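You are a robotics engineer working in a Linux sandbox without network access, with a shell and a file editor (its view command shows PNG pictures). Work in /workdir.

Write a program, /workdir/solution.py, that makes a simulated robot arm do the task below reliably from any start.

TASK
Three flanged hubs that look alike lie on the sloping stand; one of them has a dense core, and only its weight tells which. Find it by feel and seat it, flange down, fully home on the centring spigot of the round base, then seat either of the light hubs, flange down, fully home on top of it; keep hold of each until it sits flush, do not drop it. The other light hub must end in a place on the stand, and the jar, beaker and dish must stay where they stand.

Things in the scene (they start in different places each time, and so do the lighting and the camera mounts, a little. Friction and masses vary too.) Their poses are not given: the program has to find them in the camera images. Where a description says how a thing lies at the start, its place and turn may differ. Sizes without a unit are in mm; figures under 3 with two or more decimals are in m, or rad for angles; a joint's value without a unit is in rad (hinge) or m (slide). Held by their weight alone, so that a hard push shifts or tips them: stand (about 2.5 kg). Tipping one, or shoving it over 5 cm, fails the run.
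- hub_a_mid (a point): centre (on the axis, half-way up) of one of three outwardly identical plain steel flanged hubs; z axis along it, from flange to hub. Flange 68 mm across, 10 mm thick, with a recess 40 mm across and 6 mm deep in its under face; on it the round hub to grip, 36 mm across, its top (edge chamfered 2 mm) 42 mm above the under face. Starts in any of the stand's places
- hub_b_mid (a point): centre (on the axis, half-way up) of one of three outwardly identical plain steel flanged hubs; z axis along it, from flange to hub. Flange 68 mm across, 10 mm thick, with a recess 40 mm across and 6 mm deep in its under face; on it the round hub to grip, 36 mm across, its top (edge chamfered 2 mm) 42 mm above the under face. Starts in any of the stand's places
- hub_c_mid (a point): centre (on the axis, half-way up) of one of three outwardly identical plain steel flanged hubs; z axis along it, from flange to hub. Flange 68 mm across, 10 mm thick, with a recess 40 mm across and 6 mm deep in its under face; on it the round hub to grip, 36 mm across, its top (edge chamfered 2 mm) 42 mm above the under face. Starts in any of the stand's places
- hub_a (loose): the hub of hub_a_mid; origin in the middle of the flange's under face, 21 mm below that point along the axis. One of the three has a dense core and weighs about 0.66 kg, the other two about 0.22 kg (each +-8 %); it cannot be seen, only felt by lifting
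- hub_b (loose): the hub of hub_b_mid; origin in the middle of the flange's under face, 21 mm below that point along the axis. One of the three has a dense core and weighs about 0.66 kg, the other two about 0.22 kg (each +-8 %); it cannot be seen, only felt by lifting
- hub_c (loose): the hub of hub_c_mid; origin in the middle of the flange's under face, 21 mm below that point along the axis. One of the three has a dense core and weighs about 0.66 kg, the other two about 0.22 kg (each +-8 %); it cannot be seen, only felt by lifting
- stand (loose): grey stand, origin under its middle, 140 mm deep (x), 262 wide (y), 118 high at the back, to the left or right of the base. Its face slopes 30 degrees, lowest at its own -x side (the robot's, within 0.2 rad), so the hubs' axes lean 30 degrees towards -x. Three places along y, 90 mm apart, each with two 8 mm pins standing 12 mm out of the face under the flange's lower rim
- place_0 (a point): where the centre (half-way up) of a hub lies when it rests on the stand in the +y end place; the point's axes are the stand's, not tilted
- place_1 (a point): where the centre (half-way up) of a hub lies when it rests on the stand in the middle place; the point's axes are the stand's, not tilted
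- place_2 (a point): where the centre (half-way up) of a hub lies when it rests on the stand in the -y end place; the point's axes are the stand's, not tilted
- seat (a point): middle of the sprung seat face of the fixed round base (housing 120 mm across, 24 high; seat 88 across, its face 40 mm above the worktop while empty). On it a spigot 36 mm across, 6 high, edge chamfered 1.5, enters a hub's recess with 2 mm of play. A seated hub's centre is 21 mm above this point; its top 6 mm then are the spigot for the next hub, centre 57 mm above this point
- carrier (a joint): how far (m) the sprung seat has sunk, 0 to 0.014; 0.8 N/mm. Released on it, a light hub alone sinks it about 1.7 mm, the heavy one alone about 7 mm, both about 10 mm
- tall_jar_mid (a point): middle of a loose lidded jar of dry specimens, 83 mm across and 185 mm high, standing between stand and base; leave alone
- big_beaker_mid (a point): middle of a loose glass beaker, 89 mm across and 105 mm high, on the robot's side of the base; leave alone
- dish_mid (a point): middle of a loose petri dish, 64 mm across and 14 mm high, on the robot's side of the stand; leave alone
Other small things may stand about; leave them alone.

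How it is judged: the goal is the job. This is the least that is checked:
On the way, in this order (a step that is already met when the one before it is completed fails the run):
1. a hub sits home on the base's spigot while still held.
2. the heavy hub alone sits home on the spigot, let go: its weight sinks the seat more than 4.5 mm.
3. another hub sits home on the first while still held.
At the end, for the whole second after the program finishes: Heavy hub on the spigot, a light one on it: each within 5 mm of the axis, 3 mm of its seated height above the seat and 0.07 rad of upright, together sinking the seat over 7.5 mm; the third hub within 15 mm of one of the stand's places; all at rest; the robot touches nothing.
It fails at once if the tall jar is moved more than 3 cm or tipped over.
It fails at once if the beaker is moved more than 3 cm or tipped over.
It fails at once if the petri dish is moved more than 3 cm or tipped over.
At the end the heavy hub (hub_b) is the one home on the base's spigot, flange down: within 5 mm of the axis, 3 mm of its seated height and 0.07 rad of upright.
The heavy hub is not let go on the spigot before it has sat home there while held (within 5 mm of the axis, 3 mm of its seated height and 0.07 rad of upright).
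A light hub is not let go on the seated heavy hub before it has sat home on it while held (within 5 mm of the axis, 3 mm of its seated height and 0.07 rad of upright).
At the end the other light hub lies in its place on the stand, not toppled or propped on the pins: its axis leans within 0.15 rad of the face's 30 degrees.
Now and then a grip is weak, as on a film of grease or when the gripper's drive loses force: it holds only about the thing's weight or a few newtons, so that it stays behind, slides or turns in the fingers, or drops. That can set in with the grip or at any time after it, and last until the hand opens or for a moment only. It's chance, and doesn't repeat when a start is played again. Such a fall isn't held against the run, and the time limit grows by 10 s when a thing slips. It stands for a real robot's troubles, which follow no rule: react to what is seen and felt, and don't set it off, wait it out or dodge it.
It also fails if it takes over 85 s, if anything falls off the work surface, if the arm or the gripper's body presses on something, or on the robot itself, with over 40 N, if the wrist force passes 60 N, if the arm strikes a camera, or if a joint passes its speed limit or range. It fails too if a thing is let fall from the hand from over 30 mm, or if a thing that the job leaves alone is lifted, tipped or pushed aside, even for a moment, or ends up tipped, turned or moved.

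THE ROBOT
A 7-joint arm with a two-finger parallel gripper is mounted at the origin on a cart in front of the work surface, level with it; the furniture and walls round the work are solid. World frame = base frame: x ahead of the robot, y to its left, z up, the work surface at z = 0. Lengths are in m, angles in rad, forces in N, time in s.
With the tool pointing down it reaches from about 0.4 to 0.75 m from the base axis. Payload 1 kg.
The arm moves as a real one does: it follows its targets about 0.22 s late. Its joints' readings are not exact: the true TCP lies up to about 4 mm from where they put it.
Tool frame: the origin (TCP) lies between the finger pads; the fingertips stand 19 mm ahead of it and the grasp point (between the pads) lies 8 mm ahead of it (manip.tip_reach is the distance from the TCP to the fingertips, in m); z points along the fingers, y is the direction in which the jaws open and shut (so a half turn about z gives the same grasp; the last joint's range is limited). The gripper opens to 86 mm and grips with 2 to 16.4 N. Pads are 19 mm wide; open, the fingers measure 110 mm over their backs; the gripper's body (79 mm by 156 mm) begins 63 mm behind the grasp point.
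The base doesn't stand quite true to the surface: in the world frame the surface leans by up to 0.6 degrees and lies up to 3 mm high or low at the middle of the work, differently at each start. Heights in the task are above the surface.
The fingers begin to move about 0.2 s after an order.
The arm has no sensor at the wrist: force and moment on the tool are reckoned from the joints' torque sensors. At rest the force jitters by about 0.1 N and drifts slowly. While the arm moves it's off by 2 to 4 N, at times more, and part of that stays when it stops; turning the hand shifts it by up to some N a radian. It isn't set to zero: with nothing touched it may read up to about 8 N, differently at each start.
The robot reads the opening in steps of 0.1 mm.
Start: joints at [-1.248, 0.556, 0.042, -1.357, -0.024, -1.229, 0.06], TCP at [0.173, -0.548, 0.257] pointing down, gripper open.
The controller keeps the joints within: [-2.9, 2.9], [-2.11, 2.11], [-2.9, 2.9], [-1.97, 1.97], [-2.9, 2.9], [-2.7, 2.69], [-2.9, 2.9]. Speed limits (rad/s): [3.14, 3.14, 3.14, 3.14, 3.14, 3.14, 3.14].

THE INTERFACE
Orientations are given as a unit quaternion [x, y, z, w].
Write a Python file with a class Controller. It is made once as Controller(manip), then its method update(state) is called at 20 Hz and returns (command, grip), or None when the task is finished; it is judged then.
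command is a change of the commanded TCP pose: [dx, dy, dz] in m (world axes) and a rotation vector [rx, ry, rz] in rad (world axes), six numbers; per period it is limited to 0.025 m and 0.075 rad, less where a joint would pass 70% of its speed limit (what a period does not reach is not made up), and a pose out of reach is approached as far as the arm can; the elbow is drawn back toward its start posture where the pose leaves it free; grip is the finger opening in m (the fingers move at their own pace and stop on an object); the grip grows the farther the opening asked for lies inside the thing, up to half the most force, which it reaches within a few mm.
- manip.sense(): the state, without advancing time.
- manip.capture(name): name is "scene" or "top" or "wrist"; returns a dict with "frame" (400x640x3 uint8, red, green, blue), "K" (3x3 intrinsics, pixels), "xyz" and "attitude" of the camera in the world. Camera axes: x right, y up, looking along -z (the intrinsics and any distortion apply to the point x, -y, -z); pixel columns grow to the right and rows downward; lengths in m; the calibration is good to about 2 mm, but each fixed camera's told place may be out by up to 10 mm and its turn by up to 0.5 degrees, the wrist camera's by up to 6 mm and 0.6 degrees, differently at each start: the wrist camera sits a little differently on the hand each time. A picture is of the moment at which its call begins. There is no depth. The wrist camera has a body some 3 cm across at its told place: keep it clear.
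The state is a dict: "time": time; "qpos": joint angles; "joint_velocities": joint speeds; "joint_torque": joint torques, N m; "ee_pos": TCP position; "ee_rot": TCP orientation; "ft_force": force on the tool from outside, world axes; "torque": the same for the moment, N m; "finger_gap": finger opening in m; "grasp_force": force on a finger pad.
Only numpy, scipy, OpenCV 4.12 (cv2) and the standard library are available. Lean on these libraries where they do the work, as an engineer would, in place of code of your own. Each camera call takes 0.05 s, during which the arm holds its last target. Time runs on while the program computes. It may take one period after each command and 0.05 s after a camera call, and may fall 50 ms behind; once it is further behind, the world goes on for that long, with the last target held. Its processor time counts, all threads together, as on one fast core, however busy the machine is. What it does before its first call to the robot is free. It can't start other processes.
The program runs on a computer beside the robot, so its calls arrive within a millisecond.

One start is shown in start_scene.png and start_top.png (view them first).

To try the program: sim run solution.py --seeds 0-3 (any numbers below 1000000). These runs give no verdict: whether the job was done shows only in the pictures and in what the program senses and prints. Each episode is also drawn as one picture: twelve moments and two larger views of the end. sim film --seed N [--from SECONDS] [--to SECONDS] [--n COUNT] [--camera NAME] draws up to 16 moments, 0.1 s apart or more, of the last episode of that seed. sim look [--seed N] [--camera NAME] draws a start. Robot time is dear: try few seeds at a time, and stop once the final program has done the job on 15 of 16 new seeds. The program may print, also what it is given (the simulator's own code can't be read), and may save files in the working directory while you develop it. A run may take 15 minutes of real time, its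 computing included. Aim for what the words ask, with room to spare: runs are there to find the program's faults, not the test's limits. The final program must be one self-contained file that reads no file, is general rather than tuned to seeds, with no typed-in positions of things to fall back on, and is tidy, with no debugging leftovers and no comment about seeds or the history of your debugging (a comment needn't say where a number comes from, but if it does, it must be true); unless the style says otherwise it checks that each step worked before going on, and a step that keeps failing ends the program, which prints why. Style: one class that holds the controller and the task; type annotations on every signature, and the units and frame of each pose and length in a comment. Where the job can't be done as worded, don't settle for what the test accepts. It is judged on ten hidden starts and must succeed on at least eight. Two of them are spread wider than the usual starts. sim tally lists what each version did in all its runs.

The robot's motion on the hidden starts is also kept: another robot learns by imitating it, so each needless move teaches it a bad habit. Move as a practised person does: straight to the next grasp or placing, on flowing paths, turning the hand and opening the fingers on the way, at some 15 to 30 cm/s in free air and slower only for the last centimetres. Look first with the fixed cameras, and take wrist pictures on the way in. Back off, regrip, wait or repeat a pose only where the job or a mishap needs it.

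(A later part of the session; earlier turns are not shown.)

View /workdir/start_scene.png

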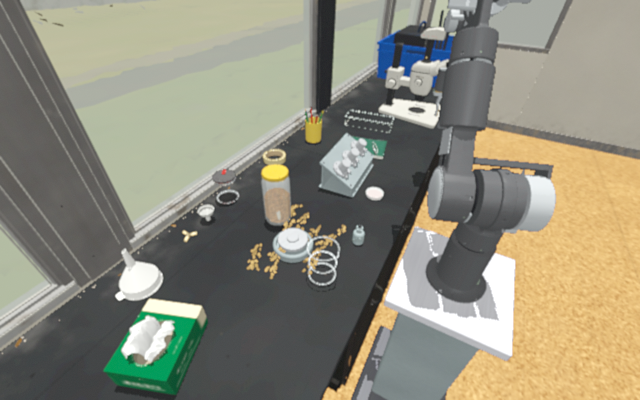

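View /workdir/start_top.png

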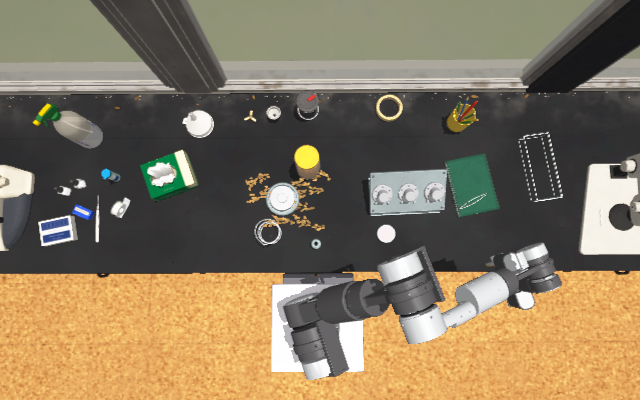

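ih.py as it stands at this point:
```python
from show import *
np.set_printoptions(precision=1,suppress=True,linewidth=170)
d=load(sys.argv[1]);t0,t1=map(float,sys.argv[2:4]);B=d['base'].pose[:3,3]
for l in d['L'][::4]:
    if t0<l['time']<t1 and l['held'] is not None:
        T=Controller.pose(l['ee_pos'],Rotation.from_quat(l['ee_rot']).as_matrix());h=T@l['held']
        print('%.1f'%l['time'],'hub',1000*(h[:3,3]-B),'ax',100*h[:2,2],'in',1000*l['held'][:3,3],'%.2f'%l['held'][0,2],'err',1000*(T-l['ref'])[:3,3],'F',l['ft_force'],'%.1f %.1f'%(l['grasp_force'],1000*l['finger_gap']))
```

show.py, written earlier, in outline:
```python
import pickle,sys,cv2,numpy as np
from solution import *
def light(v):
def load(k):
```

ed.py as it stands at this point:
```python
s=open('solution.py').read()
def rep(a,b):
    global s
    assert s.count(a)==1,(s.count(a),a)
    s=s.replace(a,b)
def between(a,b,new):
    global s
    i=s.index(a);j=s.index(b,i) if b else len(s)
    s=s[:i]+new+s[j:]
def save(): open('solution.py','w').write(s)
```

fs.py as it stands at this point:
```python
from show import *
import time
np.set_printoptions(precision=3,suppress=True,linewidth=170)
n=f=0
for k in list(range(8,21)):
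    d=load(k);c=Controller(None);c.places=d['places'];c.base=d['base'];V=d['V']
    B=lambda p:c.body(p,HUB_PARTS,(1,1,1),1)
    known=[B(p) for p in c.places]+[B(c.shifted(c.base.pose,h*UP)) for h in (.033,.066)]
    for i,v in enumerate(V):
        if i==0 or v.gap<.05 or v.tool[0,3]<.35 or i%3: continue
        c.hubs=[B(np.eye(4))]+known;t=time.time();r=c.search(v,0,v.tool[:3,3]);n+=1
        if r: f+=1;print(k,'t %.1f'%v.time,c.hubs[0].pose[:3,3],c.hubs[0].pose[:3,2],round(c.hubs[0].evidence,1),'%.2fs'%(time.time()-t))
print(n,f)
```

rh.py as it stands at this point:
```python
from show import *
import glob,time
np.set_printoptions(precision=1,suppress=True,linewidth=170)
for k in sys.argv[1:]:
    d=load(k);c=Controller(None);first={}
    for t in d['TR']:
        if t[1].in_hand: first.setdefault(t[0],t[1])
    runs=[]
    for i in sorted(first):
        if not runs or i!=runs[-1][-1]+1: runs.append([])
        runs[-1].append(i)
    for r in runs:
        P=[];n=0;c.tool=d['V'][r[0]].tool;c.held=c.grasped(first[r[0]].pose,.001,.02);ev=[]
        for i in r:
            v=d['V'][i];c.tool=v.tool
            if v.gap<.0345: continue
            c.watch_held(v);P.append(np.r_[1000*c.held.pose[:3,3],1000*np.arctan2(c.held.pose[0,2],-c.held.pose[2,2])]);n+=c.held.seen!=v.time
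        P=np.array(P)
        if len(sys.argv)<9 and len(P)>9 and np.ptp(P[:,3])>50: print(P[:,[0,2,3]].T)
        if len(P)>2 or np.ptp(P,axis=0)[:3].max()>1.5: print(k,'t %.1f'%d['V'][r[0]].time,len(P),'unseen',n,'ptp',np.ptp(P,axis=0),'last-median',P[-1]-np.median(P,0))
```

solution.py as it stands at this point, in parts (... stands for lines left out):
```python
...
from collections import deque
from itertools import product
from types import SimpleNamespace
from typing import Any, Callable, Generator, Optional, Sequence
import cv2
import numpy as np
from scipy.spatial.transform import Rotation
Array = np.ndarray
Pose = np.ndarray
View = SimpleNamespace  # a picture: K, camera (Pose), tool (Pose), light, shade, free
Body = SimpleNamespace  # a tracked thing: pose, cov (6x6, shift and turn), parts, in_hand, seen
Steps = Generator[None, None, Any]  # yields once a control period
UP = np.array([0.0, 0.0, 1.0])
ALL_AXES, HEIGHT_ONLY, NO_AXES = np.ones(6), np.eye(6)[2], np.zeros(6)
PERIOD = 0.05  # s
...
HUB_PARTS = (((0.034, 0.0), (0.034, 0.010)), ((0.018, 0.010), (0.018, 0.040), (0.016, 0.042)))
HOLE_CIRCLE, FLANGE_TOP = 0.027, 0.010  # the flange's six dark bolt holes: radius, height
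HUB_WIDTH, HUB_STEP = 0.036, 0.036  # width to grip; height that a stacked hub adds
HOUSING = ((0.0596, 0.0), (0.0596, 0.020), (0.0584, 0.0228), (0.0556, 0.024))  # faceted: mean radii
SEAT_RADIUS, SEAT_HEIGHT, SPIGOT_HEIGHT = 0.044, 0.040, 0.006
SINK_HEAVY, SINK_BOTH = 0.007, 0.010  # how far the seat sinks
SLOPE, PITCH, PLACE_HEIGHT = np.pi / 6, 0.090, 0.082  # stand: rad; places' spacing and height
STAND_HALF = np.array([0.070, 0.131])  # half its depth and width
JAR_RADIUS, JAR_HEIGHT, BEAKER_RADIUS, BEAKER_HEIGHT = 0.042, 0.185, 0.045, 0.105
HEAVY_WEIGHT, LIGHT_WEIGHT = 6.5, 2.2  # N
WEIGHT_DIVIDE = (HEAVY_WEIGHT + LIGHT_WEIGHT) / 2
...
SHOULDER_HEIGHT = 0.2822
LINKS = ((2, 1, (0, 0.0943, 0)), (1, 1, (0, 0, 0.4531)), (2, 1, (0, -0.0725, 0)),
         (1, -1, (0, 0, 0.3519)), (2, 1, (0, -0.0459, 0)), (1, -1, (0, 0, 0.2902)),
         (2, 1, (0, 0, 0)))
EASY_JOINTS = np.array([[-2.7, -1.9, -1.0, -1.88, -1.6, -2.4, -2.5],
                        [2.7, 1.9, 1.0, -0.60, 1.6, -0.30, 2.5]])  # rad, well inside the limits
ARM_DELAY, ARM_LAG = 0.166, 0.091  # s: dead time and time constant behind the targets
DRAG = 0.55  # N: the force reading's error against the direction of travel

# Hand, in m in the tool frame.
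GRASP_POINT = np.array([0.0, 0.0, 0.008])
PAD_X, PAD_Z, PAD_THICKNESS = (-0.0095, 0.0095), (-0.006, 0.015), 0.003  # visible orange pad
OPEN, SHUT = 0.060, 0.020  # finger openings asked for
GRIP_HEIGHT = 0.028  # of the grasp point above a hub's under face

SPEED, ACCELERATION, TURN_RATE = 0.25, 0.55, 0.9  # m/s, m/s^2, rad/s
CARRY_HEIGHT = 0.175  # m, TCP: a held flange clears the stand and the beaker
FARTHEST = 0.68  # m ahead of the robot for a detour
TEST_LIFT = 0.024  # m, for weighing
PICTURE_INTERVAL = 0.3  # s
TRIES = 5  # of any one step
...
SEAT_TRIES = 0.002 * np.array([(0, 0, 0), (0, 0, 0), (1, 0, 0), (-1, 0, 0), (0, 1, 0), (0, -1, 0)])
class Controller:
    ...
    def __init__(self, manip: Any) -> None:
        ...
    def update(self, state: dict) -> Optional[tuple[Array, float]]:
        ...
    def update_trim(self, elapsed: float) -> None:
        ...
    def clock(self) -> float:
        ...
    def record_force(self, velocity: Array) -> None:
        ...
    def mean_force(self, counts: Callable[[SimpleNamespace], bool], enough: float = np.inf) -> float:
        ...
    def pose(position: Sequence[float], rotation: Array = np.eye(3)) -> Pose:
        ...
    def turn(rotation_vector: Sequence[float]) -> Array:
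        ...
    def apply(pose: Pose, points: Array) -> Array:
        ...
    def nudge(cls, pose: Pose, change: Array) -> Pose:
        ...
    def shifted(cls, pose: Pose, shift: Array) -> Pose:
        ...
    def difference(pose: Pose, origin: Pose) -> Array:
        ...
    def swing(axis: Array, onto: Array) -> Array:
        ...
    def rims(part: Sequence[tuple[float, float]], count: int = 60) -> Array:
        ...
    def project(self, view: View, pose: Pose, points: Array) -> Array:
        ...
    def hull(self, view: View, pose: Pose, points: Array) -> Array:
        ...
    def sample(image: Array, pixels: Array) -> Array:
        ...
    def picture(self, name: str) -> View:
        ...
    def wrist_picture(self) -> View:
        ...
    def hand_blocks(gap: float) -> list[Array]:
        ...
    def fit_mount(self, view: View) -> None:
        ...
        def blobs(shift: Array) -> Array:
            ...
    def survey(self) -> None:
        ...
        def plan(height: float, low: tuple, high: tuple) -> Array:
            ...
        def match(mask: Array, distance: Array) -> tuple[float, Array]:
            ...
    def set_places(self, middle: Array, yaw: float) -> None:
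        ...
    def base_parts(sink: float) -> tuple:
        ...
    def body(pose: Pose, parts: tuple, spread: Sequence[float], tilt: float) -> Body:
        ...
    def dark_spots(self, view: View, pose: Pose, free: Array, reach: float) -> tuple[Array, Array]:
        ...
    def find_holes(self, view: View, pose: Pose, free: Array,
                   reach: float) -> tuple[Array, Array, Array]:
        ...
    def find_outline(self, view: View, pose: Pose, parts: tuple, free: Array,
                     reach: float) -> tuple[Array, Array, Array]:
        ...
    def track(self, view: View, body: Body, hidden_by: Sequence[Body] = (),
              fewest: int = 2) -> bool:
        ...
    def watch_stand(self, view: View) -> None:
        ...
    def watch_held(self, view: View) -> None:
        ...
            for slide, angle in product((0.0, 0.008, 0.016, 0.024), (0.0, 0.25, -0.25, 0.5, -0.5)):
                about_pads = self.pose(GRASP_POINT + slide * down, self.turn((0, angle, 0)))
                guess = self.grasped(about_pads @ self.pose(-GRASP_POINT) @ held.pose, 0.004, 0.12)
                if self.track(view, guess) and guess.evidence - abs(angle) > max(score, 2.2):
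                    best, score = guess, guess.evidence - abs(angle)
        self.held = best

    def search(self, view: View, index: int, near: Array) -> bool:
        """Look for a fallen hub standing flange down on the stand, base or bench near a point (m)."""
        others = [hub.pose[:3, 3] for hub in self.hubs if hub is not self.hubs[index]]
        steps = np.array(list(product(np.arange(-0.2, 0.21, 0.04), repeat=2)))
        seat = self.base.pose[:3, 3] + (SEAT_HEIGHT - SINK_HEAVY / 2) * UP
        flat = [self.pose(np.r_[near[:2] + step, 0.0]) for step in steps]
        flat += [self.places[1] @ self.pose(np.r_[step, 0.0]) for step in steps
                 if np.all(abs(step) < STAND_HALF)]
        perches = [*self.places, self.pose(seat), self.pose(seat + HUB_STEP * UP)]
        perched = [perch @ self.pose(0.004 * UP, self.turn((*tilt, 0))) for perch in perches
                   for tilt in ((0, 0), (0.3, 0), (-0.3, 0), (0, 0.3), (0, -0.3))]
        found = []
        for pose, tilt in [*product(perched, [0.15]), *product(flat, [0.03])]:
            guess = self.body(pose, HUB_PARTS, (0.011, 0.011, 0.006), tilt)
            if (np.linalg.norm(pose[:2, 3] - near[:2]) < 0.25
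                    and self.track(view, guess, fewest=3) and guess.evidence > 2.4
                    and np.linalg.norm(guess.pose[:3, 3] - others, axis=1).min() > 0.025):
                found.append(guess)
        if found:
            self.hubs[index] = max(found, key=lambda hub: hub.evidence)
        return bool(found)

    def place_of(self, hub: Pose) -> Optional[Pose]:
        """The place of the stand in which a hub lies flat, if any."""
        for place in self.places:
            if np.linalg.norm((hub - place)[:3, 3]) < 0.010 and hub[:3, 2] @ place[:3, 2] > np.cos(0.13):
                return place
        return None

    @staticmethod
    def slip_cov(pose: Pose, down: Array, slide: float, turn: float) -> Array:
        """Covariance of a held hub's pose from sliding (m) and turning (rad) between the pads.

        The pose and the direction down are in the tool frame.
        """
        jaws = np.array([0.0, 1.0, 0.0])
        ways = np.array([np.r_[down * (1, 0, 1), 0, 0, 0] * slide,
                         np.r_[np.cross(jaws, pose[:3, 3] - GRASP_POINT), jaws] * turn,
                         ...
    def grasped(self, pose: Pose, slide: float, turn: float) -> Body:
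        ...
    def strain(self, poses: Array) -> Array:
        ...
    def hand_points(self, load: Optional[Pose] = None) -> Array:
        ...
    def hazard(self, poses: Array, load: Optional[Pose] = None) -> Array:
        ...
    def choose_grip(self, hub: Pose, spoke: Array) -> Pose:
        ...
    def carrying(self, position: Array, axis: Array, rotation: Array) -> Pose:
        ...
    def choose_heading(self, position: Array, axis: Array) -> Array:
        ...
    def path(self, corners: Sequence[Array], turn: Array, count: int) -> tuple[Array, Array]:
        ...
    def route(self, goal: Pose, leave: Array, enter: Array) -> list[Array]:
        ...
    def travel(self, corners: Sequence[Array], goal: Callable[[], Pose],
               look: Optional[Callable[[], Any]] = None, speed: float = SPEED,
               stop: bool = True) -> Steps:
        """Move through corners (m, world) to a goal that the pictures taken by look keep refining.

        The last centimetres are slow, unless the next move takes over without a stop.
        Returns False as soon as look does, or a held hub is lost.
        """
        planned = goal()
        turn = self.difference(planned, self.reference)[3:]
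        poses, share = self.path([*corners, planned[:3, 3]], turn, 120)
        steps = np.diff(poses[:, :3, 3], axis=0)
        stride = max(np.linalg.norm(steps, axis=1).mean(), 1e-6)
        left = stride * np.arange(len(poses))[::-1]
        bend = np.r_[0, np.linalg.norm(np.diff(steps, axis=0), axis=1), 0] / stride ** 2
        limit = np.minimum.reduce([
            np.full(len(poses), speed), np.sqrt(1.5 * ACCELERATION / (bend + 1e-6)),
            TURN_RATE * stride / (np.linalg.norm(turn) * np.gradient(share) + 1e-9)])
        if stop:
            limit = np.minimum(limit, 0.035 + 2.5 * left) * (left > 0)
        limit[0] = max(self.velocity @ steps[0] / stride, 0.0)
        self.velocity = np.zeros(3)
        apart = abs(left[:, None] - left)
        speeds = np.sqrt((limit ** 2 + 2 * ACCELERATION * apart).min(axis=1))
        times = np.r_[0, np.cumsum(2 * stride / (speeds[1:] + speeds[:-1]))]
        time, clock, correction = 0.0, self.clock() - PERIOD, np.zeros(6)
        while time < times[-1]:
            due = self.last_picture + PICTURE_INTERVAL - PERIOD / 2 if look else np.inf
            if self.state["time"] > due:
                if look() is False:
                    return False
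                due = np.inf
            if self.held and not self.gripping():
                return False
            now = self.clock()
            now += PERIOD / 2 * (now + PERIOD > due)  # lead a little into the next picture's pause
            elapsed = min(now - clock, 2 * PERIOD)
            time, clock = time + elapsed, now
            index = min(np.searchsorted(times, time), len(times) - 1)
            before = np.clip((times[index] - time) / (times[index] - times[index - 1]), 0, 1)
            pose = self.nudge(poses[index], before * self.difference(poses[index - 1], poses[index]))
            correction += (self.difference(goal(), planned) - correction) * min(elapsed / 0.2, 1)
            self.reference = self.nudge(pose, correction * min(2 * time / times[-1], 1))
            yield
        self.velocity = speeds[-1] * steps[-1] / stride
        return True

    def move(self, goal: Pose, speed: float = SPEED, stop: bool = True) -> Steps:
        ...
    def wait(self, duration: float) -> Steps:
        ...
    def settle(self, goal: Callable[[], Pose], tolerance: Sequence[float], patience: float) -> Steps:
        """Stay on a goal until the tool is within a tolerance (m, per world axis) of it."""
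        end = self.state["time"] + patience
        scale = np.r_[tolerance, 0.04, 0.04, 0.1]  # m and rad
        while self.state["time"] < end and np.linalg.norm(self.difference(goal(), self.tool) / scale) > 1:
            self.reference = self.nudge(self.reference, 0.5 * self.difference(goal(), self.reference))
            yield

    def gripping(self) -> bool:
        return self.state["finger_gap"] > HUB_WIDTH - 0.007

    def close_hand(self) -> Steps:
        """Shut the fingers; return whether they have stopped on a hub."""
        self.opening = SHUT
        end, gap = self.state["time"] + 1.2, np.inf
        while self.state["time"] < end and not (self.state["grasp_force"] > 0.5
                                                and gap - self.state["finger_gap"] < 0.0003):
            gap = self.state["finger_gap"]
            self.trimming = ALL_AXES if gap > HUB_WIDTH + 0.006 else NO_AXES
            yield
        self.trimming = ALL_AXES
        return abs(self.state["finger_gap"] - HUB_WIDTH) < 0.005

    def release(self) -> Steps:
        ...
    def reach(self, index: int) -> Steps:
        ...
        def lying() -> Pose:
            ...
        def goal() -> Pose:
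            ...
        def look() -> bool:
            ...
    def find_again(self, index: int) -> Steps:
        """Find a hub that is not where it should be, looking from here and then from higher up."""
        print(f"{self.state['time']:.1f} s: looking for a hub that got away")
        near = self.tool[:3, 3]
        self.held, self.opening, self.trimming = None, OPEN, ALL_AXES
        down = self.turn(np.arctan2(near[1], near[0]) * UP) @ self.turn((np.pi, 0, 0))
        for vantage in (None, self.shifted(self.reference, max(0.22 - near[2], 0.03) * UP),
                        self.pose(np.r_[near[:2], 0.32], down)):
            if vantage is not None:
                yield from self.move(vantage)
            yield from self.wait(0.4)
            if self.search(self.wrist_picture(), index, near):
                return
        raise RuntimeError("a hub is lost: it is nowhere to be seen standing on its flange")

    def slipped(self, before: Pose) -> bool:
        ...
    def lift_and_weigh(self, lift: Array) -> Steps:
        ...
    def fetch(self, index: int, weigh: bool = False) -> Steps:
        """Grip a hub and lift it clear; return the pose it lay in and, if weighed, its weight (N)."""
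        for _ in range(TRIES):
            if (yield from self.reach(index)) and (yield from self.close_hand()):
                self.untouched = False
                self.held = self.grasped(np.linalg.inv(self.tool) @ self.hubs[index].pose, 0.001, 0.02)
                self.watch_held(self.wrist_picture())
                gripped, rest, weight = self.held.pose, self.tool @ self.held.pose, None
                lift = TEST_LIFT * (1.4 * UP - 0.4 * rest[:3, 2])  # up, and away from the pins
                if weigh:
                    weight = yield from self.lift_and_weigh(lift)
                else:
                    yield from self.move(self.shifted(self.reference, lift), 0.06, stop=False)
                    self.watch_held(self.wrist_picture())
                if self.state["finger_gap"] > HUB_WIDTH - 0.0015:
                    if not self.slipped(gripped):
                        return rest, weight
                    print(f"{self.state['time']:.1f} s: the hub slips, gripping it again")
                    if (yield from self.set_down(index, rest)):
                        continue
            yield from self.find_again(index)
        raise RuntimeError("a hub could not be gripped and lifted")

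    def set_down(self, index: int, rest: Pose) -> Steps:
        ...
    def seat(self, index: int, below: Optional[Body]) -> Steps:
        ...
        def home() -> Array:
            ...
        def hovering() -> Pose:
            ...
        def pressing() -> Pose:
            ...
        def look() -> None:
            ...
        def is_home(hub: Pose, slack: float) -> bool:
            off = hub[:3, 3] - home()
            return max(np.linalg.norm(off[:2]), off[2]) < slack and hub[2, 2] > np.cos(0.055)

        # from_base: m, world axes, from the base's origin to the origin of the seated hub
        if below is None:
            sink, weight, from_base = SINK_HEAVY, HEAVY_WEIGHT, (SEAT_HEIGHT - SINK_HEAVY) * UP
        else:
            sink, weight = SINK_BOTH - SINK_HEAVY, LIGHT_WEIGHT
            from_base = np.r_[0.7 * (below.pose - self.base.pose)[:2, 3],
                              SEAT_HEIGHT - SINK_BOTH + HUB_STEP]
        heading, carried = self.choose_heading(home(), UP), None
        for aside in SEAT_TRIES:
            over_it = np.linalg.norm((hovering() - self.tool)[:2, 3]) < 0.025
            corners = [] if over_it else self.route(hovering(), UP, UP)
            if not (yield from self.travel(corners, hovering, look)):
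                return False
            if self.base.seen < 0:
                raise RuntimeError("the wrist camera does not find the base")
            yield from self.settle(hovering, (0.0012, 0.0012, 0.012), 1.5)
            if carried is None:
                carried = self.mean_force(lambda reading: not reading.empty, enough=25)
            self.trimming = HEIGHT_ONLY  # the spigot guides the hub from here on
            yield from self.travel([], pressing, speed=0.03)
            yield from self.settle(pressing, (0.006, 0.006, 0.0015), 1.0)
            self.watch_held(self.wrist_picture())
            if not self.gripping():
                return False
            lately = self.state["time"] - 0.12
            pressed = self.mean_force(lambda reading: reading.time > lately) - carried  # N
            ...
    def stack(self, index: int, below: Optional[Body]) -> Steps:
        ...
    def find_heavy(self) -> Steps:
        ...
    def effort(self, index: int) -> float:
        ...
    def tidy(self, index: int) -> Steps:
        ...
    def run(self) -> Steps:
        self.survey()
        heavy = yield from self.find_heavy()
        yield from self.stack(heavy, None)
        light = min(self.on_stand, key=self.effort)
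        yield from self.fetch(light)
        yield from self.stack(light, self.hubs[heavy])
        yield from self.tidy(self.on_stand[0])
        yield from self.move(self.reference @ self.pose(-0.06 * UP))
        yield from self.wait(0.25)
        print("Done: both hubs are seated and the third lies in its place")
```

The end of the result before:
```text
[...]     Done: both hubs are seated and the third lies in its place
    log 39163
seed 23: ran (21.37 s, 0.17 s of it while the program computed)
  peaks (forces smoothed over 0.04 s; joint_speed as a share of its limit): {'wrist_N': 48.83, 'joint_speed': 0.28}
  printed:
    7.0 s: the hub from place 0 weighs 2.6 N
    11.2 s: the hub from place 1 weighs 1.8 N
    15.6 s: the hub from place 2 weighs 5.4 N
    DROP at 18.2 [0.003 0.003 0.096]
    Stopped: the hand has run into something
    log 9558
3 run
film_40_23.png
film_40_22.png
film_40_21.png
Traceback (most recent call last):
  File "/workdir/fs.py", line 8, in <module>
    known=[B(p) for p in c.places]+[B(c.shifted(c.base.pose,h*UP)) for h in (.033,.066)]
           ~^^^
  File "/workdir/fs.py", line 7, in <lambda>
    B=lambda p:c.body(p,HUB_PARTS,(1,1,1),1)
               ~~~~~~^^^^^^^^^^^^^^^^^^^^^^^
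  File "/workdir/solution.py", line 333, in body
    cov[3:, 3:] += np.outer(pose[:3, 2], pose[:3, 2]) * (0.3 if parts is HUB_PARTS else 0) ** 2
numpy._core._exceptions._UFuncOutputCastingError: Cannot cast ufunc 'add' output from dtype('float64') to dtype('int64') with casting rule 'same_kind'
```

```bash
cd /workdir; python3 ih.py 23 18 21 | cut -c1-170; echo;  python3 ih.py 21 16.2 18.1; sed -i 's/(1,1,1),1)/(1.,1,1),1.)/' fs.py; python3 fs.py; python3 - <<'E'
from show import *
I=[]
for k,ts in (('21',(28.9,30.5,33)),('22',(25.8,27.3,29.3,30.3,31.1,34.5,35.6,39,42.5))):
    d=load(k);T=np.array([v.time for v in d['V']])
    for t in ts:
        v=d['V'][abs(T-t).argmin()];im=v.frame.copy();cv2.putText(im,f'{k} {v.time:.1f}',(5,20),0,.7,(255,255,0),2);I.append(im)
cv2.imwrite('d/W.png',np.vstack([np.hstack(I[i:i+3]) for i in range(0,len(I),3)])[...,::-1])
E
```

View /workdir/d/W.png

```text
18.0 hub [  1.8   3.9 119.4] ax [-1.1 -0.4] in [ 4.4  0.5 35.7] -0.14 err [ 1.7  4.7 44. ] F [-12.2   4.   -6.9] 8.2 35.6
18.3 hub [ 3.   3.7 83.1] ax [-0.6 -1. ] in [ 4.4  0.5 35.7] -0.14 err [ 2.9  3.8 24.1] F [-9.6  5.6 -5.8] 8.2 35.6
18.5 hub [ 2.5 -3.7 66.5] ax [-0.9 -0. ] in [ 4.4  0.5 35.7] -0.14 err [ 2.2 -3.6 14.6] F [-11.2   4.8   2.1] 0.0 38.4
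18.7 hub [-0.1 -1.5 55.5] ax [-0.1 -0.4] in [ 4.4  0.5 35.7] -0.14 err [-0.2 -1.6  4.5] F [-12.6   7.    2.6] 1.7 34.5
18.9 hub [-0.2 -1.4 52.9] ax [ 0. -0.] in [ 4.4  0.5 35.7] -0.14 err [-0.2 -1.4  1.9] F [-12.1   4.9   4. ] 7.6 33.6
19.1 hub [-0.2 -1.4 51.8] ax [-0.  0.] in [ 4.4  0.5 35.7] -0.14 err [-0.2 -1.3  0.8] F [-12.7   4.5   5.1] 7.9 33.6
19.3 hub [-0.1 -1.3 51.2] ax [-0.   0.1] in [ 4.4  0.5 35.7] -0.14 err [-0.2 -1.3  0.2] F [-12.    3.2   6.1] 8.0 33.6
19.5 hub [-0.1 -1.3 51.2] ax [-0.   0.1] in [ 4.4  0.5 35.7] -0.14 err [-0.2 -1.3  0.2] F [-11.9   3.1   6.4] 8.0 33.6
19.7 hub [-0.1 -1.3 51.2] ax [-0.   0.2] in [ 4.4  0.5 35.7] -0.14 err [-0.2 -1.3  0.2] F [-11.6   2.4   6.1] 8.1 33.6
19.9 hub [ 3.2 -0.7 52.3] ax [-0.9  0.2] in [ 4.4  0.5 35.7] -0.14 err [ 2.9 -0.7 17.6] F [-12.2   4.4   9.6] 4.7 20.5

16.3 hub [  1.1   8.  117.8] ax [-1.7  0.9] in [ 9.7  0.1 34.5] -0.33 err [ 0.2  8.9 36.9] F [-4.3 -0.  -5.5] 8.2 35.5
16.5 hub [ 1.9  1.4 89.7] ax [-1.1 -0.1] in [ 9.9  0.1 34.3] -0.34 err [ 1.2  1.8 28.7] F [-5.2  0.8 -4.6] 8.2 35.5
16.8 hub [ 3.6 -1.6 69.2] ax [-1.   0.2] in [ 9.9  0.1 34.3] -0.34 err [ 2.9 -1.3 15.9] F [-3.6  1.5  1.7] 0.0 38.5
17.0 hub [ 2.1  0.3 27.2] ax [0.2 0.9] in [20.1 -0.8 64. ] -0.33 err [  1.9   0.8 -22. ] F [-2.5  2.9  2. ] 0.9 21.0
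17.2 hub [-2.8  0.6 39. ] ax [ 1.1 -0. ] in [20.1 -0.8 64. ] -0.33 err [ -2.4   0.6 -12.5] F [-3.7  2.3  0.5] 0.0 20.0
17.4 hub [ 0.1 -0.1 48.9] ax [ 0.1 -0. ] in [20.1 -0.8 64. ] -0.33 err [-0.2 -0.1 13.4] F [-3.4  2.2 -0.9] 0.0 20.0
17.6 hub [ 4.6 -2.2 46.1] ax [-1.1  0.5] in [20.1 -0.8 64. ] -0.33 err [ 3.5 -1.8 12.8] F [-2.1  2.1  1.9] 0.0 20.0
17.8 hub [ 2.  -0.  36.7] ax [-0.4 -0.1] in [20.1 -0.8 64. ] -0.33 err [ 1.4 -0.   3.5] F [-4.6  1.2  1.1] 0.0 20.0
8 t 2.7 [0.387 0.063 0.004] [-0.002  0.008  1.   ] 3.1 0.23s
8 t 3.6 [ 0.467  0.077 -0.001] [-0.    -0.001  1.   ] 3.1 0.38s
8 t 4.5 [0.448 0.058 0.001] [ 0.002 -0.002  1.   ] 3.4 0.40s
8 t 10.4 [ 0.635 -0.18  -0.   ] [ 0.007 -0.008  1.   ] 7.3 0.21s
8 t 11.3 [ 0.634 -0.179 -0.   ] [ 0.016 -0.004  1.   ] 9.9 0.20s
8 t 20.2 [0.541 0.165 0.064] [-0.488 -0.06   0.871] 3.2 0.36s
9 t 7.1 [ 0.485 -0.333  0.071] [-0.431 -0.081  0.899] 3.0 0.51s
9 t 10.8 [ 0.485 -0.333  0.071] [-0.436 -0.092  0.895] 3.0 0.53s
9 t 14.8 [ 0.505 -0.082 -0.002] [0.004 0.018 1.   ] 9.1 0.31s
9 t 15.7 [ 0.505 -0.082 -0.001] [0.009 0.009 1.   ] 10.6 0.34s
9 t 16.6 [ 0.505 -0.082 -0.003] [-0.002  0.009  1.   ] 10.1 0.33s
9 t 19.4 [ 0.503 -0.081 -0.001] [ 0.003 -0.002  1.   ] 8.3 0.33s
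9 t 26.5 [0.49  0.214 0.   ] [-0.003  0.002  1.   ] 2.9 0.48s
9 t 28.3 [ 0.484 -0.335  0.072] [-0.472 -0.091  0.877] 2.6 0.39s
9 t 29.2 [ 0.486 -0.333  0.068] [-0.439 -0.083  0.895] 2.9 0.49s
10 t 4.6 [0.543 0.22  0.068] [-0.436  0.08   0.897] 2.8 0.37s
10 t 5.5 [0.561 0.304 0.07 ] [-0.486  0.058  0.872] 3.4 0.56s
10 t 9.1 [0.561 0.305 0.072] [-0.49   0.066  0.869] 2.6 0.57s
10 t 9.9 [0.558 0.308 0.076] [-0.438  0.089  0.895] 3.4 0.54s
10 t 13.6 [0.559 0.309 0.076] [-0.451  0.086  0.888] 2.6 0.55s
10 t 23.8 [0.559 0.309 0.075] [-0.442  0.08   0.893] 3.4 0.46s
10 t 28.6 [ 0.603 -0.163  0.002] [-0.003  0.004  1.   ] 8.9 0.29s
10 t 29.5 [ 0.603 -0.163  0.003] [0.012 0.002 1.   ] 9.4 0.30s
10 t 30.4 [ 0.603 -0.163  0.002] [ 0.002 -0.008  1.   ] 7.1 0.28s
11 t 4.6 [0.646 0.218 0.066] [-0.447  0.123  0.886] 3.0 0.47s
11 t 8.1 [0.641 0.216 0.073] [-0.445  0.028  0.895] 3.0 0.41s
11 t 9.0 [0.644 0.217 0.068] [-0.43   0.127  0.894] 3.0 0.46s
11 t 21.2 [0.646 0.056 0.106] [-0.534  0.099  0.84 ] 2.6 0.31s
11 t 25.8 [ 0.653 -0.031 -0.003] [-0.002 -0.015  1.   ] 6.6 0.40s
11 t 26.7 [ 0.653 -0.03  -0.001] [ 0.004 -0.013  1.   ] 7.6 0.30s
11 t 27.6 [ 0.652 -0.031 -0.001] [-0.002  0.015  1.   ] 10.9 0.24s
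12 t 2.5 [ 0.579 -0.228  0.083] [-0.475  0.127  0.871] 2.6 0.41s
12 t 6.1 [ 0.568 -0.318  0.075] [-0.456  0.092  0.885] 3.5 0.45s
12 t 10.6 [ 0.58  -0.229  0.074] [-0.457  0.076  0.886] 3.4 0.45s
12 t 14.6 [ 0.58  -0.233  0.068] [-0.468  0.055  0.882] 3.0 0.42s
12 t 15.5 [ 0.579 -0.23   0.075] [-0.465  0.091  0.881] 2.4 0.47s
12 t 23.5 [ 0.469  0.196 -0.002] [-0.002  0.003  1.   ] 3.4 0.27s
12 t 25.3 [ 0.569 -0.321  0.069] [-0.464  0.032  0.885] 3.0 0.35s
13 t 2.6 [ 0.588 -0.268  0.072] [-0.437  0.127  0.89 ] 2.8 0.44s
13 t 6.1 [ 0.597 -0.178  0.076] [-0.478  0.114  0.871] 2.4 0.42s
13 t 7.0 [ 0.588 -0.272  0.071] [-0.481  0.036  0.876] 3.6 0.41s
13 t 9.1 [ 0.587 -0.272  0.071] [-0.488  0.039  0.872] 3.6 0.40s
13 t 23.2 [0.502 0.02  0.   ] [ 0.001 -0.     1.   ] 2.8 0.29s
14 t 2.6 [ 0.476 -0.115  0.07 ] [-0.455 -0.011  0.89 ] 2.9 0.72s
14 t 7.0 [ 0.489 -0.206  0.068] [-0.456 -0.047  0.889] 3.2 0.67s
14 t 10.5 [ 0.477 -0.118  0.082] [-0.504 -0.014  0.863] 2.6 0.49s
14 t 11.4 [ 0.488 -0.206  0.067] [-0.435 -0.04   0.9  ] 2.7 0.58s
15 t 2.6 [ 0.406  0.06  -0.001] [0.001 0.009 1.   ] 3.2 0.23s
15 t 5.3 [0.461 0.261 0.067] [-0.438  0.047  0.898] 3.0 0.48s
15 t 8.3 [0.462 0.265 0.074] [-0.485  0.109  0.868] 3.9 0.41s
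15 t 9.3 [0.469 0.102 0.098] [-0.496  0.079  0.865] 3.2 0.41s
15 t 12.3 [0.462 0.259 0.069] [-0.488  0.082  0.869] 2.7 0.43s
15 t 22.1 [0.443 0.179 0.067] [-0.45   0.103  0.887] 3.4 0.38s
16 t 2.5 [ 0.459 -0.171  0.082] [-0.48   0.089  0.873] 2.6 0.39s
16 t 12.6 [0.45  0.103 0.003] [0.001 0.017 1.   ] 3.1 0.30s
16 t 14.4 [ 0.454 -0.175  0.071] [-0.465  0.022  0.885] 3.3 0.32s
17 t 2.6 [0.459 0.012 0.001] [0.001 0.002 1.   ] 3.1 0.25s
17 t 5.3 [0.573 0.303 0.074] [-0.448 -0.047  0.893] 2.7 0.49s
17 t 8.8 [0.572 0.304 0.075] [-0.441 -0.028  0.897] 3.0 0.66s
17 t 9.7 [0.566 0.213 0.074] [-0.443 -0.041  0.896] 2.7 0.67s
18 t 2.6 [ 0.492 -0.225  0.074] [-0.444  0.12   0.888] 3.3 0.54s
18 t 6.1 [ 0.491 -0.225  0.07 ] [-0.434  0.103  0.895] 2.9 0.40s
18 t 9.7 [ 0.488 -0.229  0.073] [-0.455  0.066  0.888] 3.4 0.56s
18 t 10.6 [ 0.491 -0.229  0.079] [-0.488  0.036  0.872] 2.7 0.63s
18 t 17.9 [0.421 0.078 0.002] [ 0.004 -0.003  1.   ] 3.4 0.41s
19 t 2.7 [ 0.627 -0.29   0.07 ] [-0.443  0.131  0.887] 3.1 0.80s
19 t 6.3 [ 0.64  -0.202  0.081] [-0.472  0.15   0.869] 2.5 0.56s
19 t 15.7 [ 0.5    0.179 -0.003] [ 0.01  -0.002  1.   ] 2.7 0.27s
20 t 5.9 [ 0.492 -0.294  0.07 ] [-0.495  0.01   0.869] 2.4 0.43s
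20 t 6.8 [ 0.489 -0.299  0.071] [-0.45  -0.015  0.893] 3.2 0.40s
128 70
```

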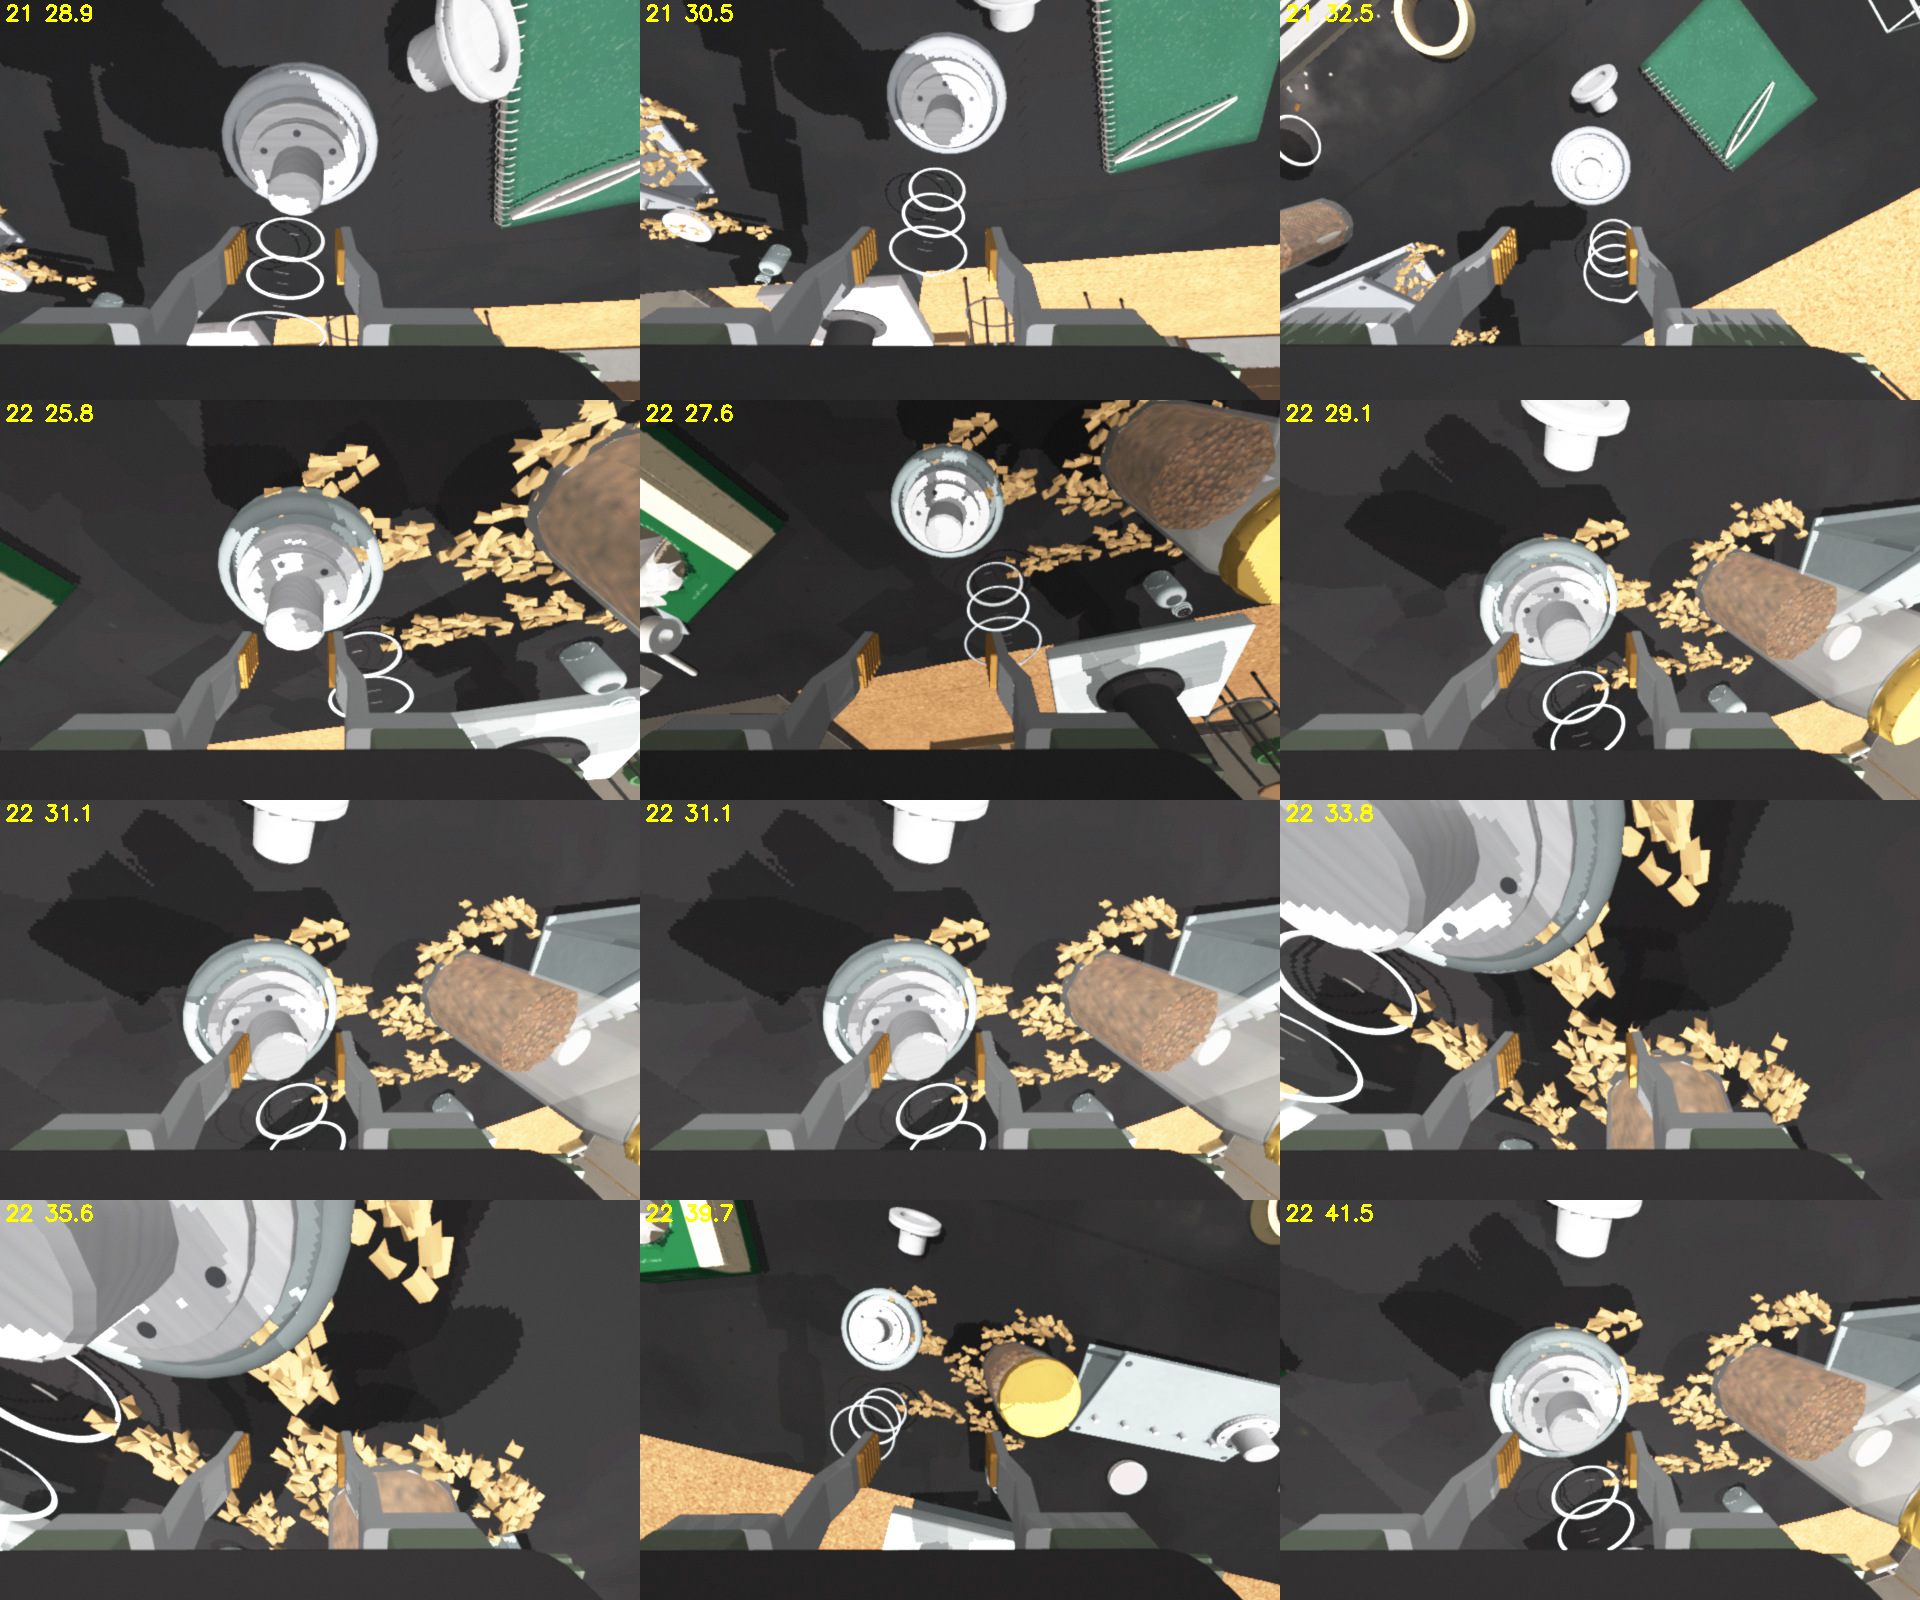

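```bash
cd /workdir; python3 - <<'E'
from ed import *
between("    def search(","    def place_of",'''    def search(self, view: View, index: int, near: Array) -> bool:
        """Look for a fallen hub standing flange down on the stand, base or bench near a point (m)."""
        others = [hub for hub in self.hubs if hub is not self.hubs[index]]
        for other in others:  # their holes must not be taken for this one's
            self.track(view, other)
            for hole in self.rims([(HOLE_CIRCLE, FLANGE_TOP)], 6):
                patch = self.hull(view, other.pose, hole + self.rims([(0.004, 0.0)], 8))
                cv2.fillConvexPoly(view.free, patch.astype(np.int32), 0)
        seat = self.base.pose[:3, 3] + (SEAT_HEIGHT - SINK_HEAVY / 2) * UP
        perches = [*self.places, self.pose(seat), self.pose(seat + (HUB_STEP - SINK_HEAVY) * UP)]
        steps = np.array(list(product(np.arange(-0.2, 0.21, 0.04), repeat=2)))
        # (pose, its spread in m, its tilt in rad, the evidence needed): less where a hub belongs
        guesses = [(perch, 0.004, 0.04, 2.4) for perch in perches]
        guesses += [(perch @ self.pose(0.004 * UP, self.turn((*tilt, 0))), 0.011, 0.15, 3.7)
                    for perch in perches for tilt in ((0, 0), (0.3, 0), (-0.3, 0), (0, 0.3), (0, -0.3))]
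        guesses += [(self.places[1] @ self.pose(np.r_[step, 0.0]), 0.011, 0.03, 3.7)
                    for step in steps if np.all(abs(step) < STAND_HALF)]
        guesses += [(self.pose(np.r_[near[:2] + step, 0.0]), 0.011, 0.03, 5.5) for step in steps]
        found = []
        for pose, spread, tilt, needed in guesses:
            guess = self.body(pose, HUB_PARTS, (spread, spread, spread / 2), tilt)
            if (np.linalg.norm(pose[:2, 3] - near[:2]) < 0.25
                    and self.track(view, guess, fewest=3) and guess.evidence > needed
                    and all(np.linalg.norm((guess.pose - other.pose)[:2, 3]) > 0.05
                            or (guess.pose - other.pose)[2, 3] > 0.025 for other in others)):
                found.append(guess)
                if guess.evidence > 6:
                    break
        if found:
            self.hubs[index] = max(found, key=lambda hub: hub.evidence)
        return bool(found)

''')
rep("""        while self.state["time"] < end and np.linalg.norm(self.difference(goal(), self.tool) / scale) > 1:""","""        while (self.state["time"] < end and not self.lost()
               and np.linalg.norm(self.difference(goal(), self.tool) / scale) > 1):""")
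rep("if self.held and not self.gripping():","if self.lost():")
between("    def gripping","    def close_hand",'''    def lost(self, slack: float = 0.007) -> bool:
        """Whether the fingers have shut by more than slack (m) past the hub that they should hold."""
        return self.held is not None and self.state["finger_gap"] < HUB_WIDTH - slack

''')
rep("""if self.state["finger_gap"] > HUB_WIDTH - 0.0015:""","if not self.lost(PINCHED):")
rep("GRIP_HEIGHT =","PINCHED = 0.0015  # this much inside a hub's width, the pads hold only its chamfer\nGRIP_HEIGHT =")
between("            if carried is None:","            lately =",'''            if carried is None:
                carried = self.mean_force(lambda reading: not reading.empty, enough=25)
            self.trimming = HEIGHT_ONLY  # the spigot guides the hub from here on
            if self.lost(PINCHED) or not (yield from self.travel([], pressing, speed=0.03)):
                return False
            yield from self.settle(pressing, (0.006, 0.006, 0.0015), 1.0)
            if self.lost(PINCHED):
                return False
            self.watch_held(self.wrist_picture())
''')
rep("""None, OPEN, ALL_AXES
""","""None, OPEN, ALL_AXES
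        self.reference = self.shifted(self.reference, max(near[2] - self.reference[2, 3], 0.0) * UP)
""")
rep("""        yield from self.tidy(self.on_stand[0])
        yield from self.move(self.reference @ self.pose(-0.06 * UP))
        yield from self.wait(0.25)
        print("Done: both hubs are seated and the third lies in its place")
""","""        yield from self.tidy(self.on_stand[0])
        yield from self.move(self.reference @ self.pose(-0.06 * UP))
        yield from self.wait(0.2)
        top = self.hubs[light]
        if not self.track(self.wrist_picture(), top):
            raise RuntimeError("both hubs were seated, but the last picture does not confirm it")
        x, y, z = 1000 * (top.pose - self.base.pose)[:3, 3]
        print(f"Done: the top hub sits {np.hypot(x, y):.1f} mm off the axis, {z:.0f} mm above the bench")
""")
save()
s=open('fs.py').read()
s=s.replace("c.hubs=[B(np.eye(4))]+known;","""last={}
        for t in d['TR']:
            if t[0]<=i+6 and t[3] and not t[1].in_hand and len(t[1].parts[0])==2:
                for j,kb in enumerate(known):
                    if np.linalg.norm((kb.pose-t[4])[:3,3])<.012: last[j]=c.body(t[4],HUB_PARTS,(.001,)*3,.01)
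        c.hubs=[B(np.eye(4))]+[last.get(j,c.body(kb.pose,HUB_PARTS,(.002,)*3,.02)) for j,kb in enumerate(known)];""").replace("range(8,21)","range(8,23)")
s+='''
print('true finds at the recorded searches')
for k,t in ((8,10),(9,14.7),(9,19),(10,28.5),(11,25.7),(12,14),(13,9.1),(13,12.8),(14,14.4),(15,8.3),(15,12),(16,4.3),(21,18.4),(22,13.4),(21,28.9),(22,25.8),(22,27.6),(22,31.1),(22,39.7)):
    d=load(k);c=Controller(None);c.places=d['places'];c.base=d['base'];V=d['V'];i=int(np.argmin([abs(v.time-t) for v in V]));v=V[i]
    c.hubs=[c.body(np.eye(4),HUB_PARTS,(.002,)*3,.02)]+[c.body(p,HUB_PARTS,(.002,)*3,.02) for p in c.places if np.linalg.norm(p[:2,3]-v.tool[:2,3])>.06]
    if k>20 and t>20:
        h=[x for x in d['TR'] if x[0]<i-8 and x[3] and not x[1].in_hand and len(x[1].parts[0])==2 and abs(x[4][2,3]-c.base.pose[2,3]-.034)<.006 and np.linalg.norm((x[4]-c.base.pose)[:2,3])<.005][-1]
        c.hubs.append(c.body(h[4],HUB_PARTS,(.001,)*3,.01))
    r=c.search(v,0,v.tool[:3,3]);print(k,t,r,c.hubs[0].pose[:3,3],round(c.hubs[0].evidence,1))
'''
open('fs.py','w').write(s)
E
python3 fs.py
```

```text
8 t 10.4 [ 0.635 -0.18  -0.   ] [ 0.009 -0.008  1.   ] 7.1 0.24s
8 t 11.3 [ 0.634 -0.179 -0.   ] [ 0.016 -0.004  1.   ] 9.9 0.20s
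9 t 14.8 [ 0.505 -0.082 -0.002] [0.004 0.018 1.   ] 9.0 0.21s
9 t 15.7 [ 0.505 -0.082 -0.001] [0.009 0.009 1.   ] 10.6 0.19s
9 t 16.6 [ 0.505 -0.082 -0.003] [-0.002  0.009  1.   ] 10.1 0.26s
9 t 19.4 [ 0.503 -0.081 -0.001] [ 0.003 -0.002  1.   ] 8.3 0.17s
10 t 28.6 [ 0.603 -0.163  0.002] [-0.002  0.004  1.   ] 8.6 0.16s
10 t 29.5 [ 0.603 -0.163  0.003] [0.015 0.002 1.   ] 9.3 0.14s
10 t 30.4 [ 0.603 -0.163  0.002] [ 0.002 -0.008  1.   ] 7.1 0.16s
11 t 25.8 [ 0.653 -0.031 -0.003] [-0.002 -0.01   1.   ] 6.3 0.21s
11 t 26.7 [ 0.653 -0.03  -0.001] [ 0.004 -0.013  1.   ] 7.6 0.22s
11 t 27.6 [ 0.652 -0.031 -0.001] [-0.002  0.016  1.   ] 10.7 0.19s
154 12
true finds at the recorded searches
8 10 True [ 0.635 -0.18  -0.   ] 7.6
9 14.7 True [ 0.505 -0.082 -0.002] 9.0
9 19 True [ 0.503 -0.081 -0.001] 8.4
10 28.5 True [ 0.603 -0.163  0.002] 8.6
11 25.7 True [ 0.653 -0.031 -0.003] 6.3
12 14 False [0. 0. 0.] 0.0
13 9.1 True [ 0.591 -0.225  0.081] 4.2
13 12.8 True [ 0.601 -0.136  0.081] 5.0
14 14.4 True [ 0.473 -0.077  0.09 ] 4.8
15 8.3 True [0.454 0.219 0.079] 5.1
15 12 True [0.471 0.306 0.081] 5.1
16 4.3 True [ 0.45  -0.307  0.085] 4.1
21 18.4 True [ 0.512 -0.335  0.038] 5.8
22 13.4 True [0.474 0.238 0.033] 3.9
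21 28.9 False [0. 0. 0.] 0.0
22 25.8 False [0. 0. 0.] 0.0
22 27.6 False [0. 0. 0.] 0.0
22 31.1 False [0. 0. 0.] 0.0
22 39.7 False [0. 0. 0.] 0.0
```

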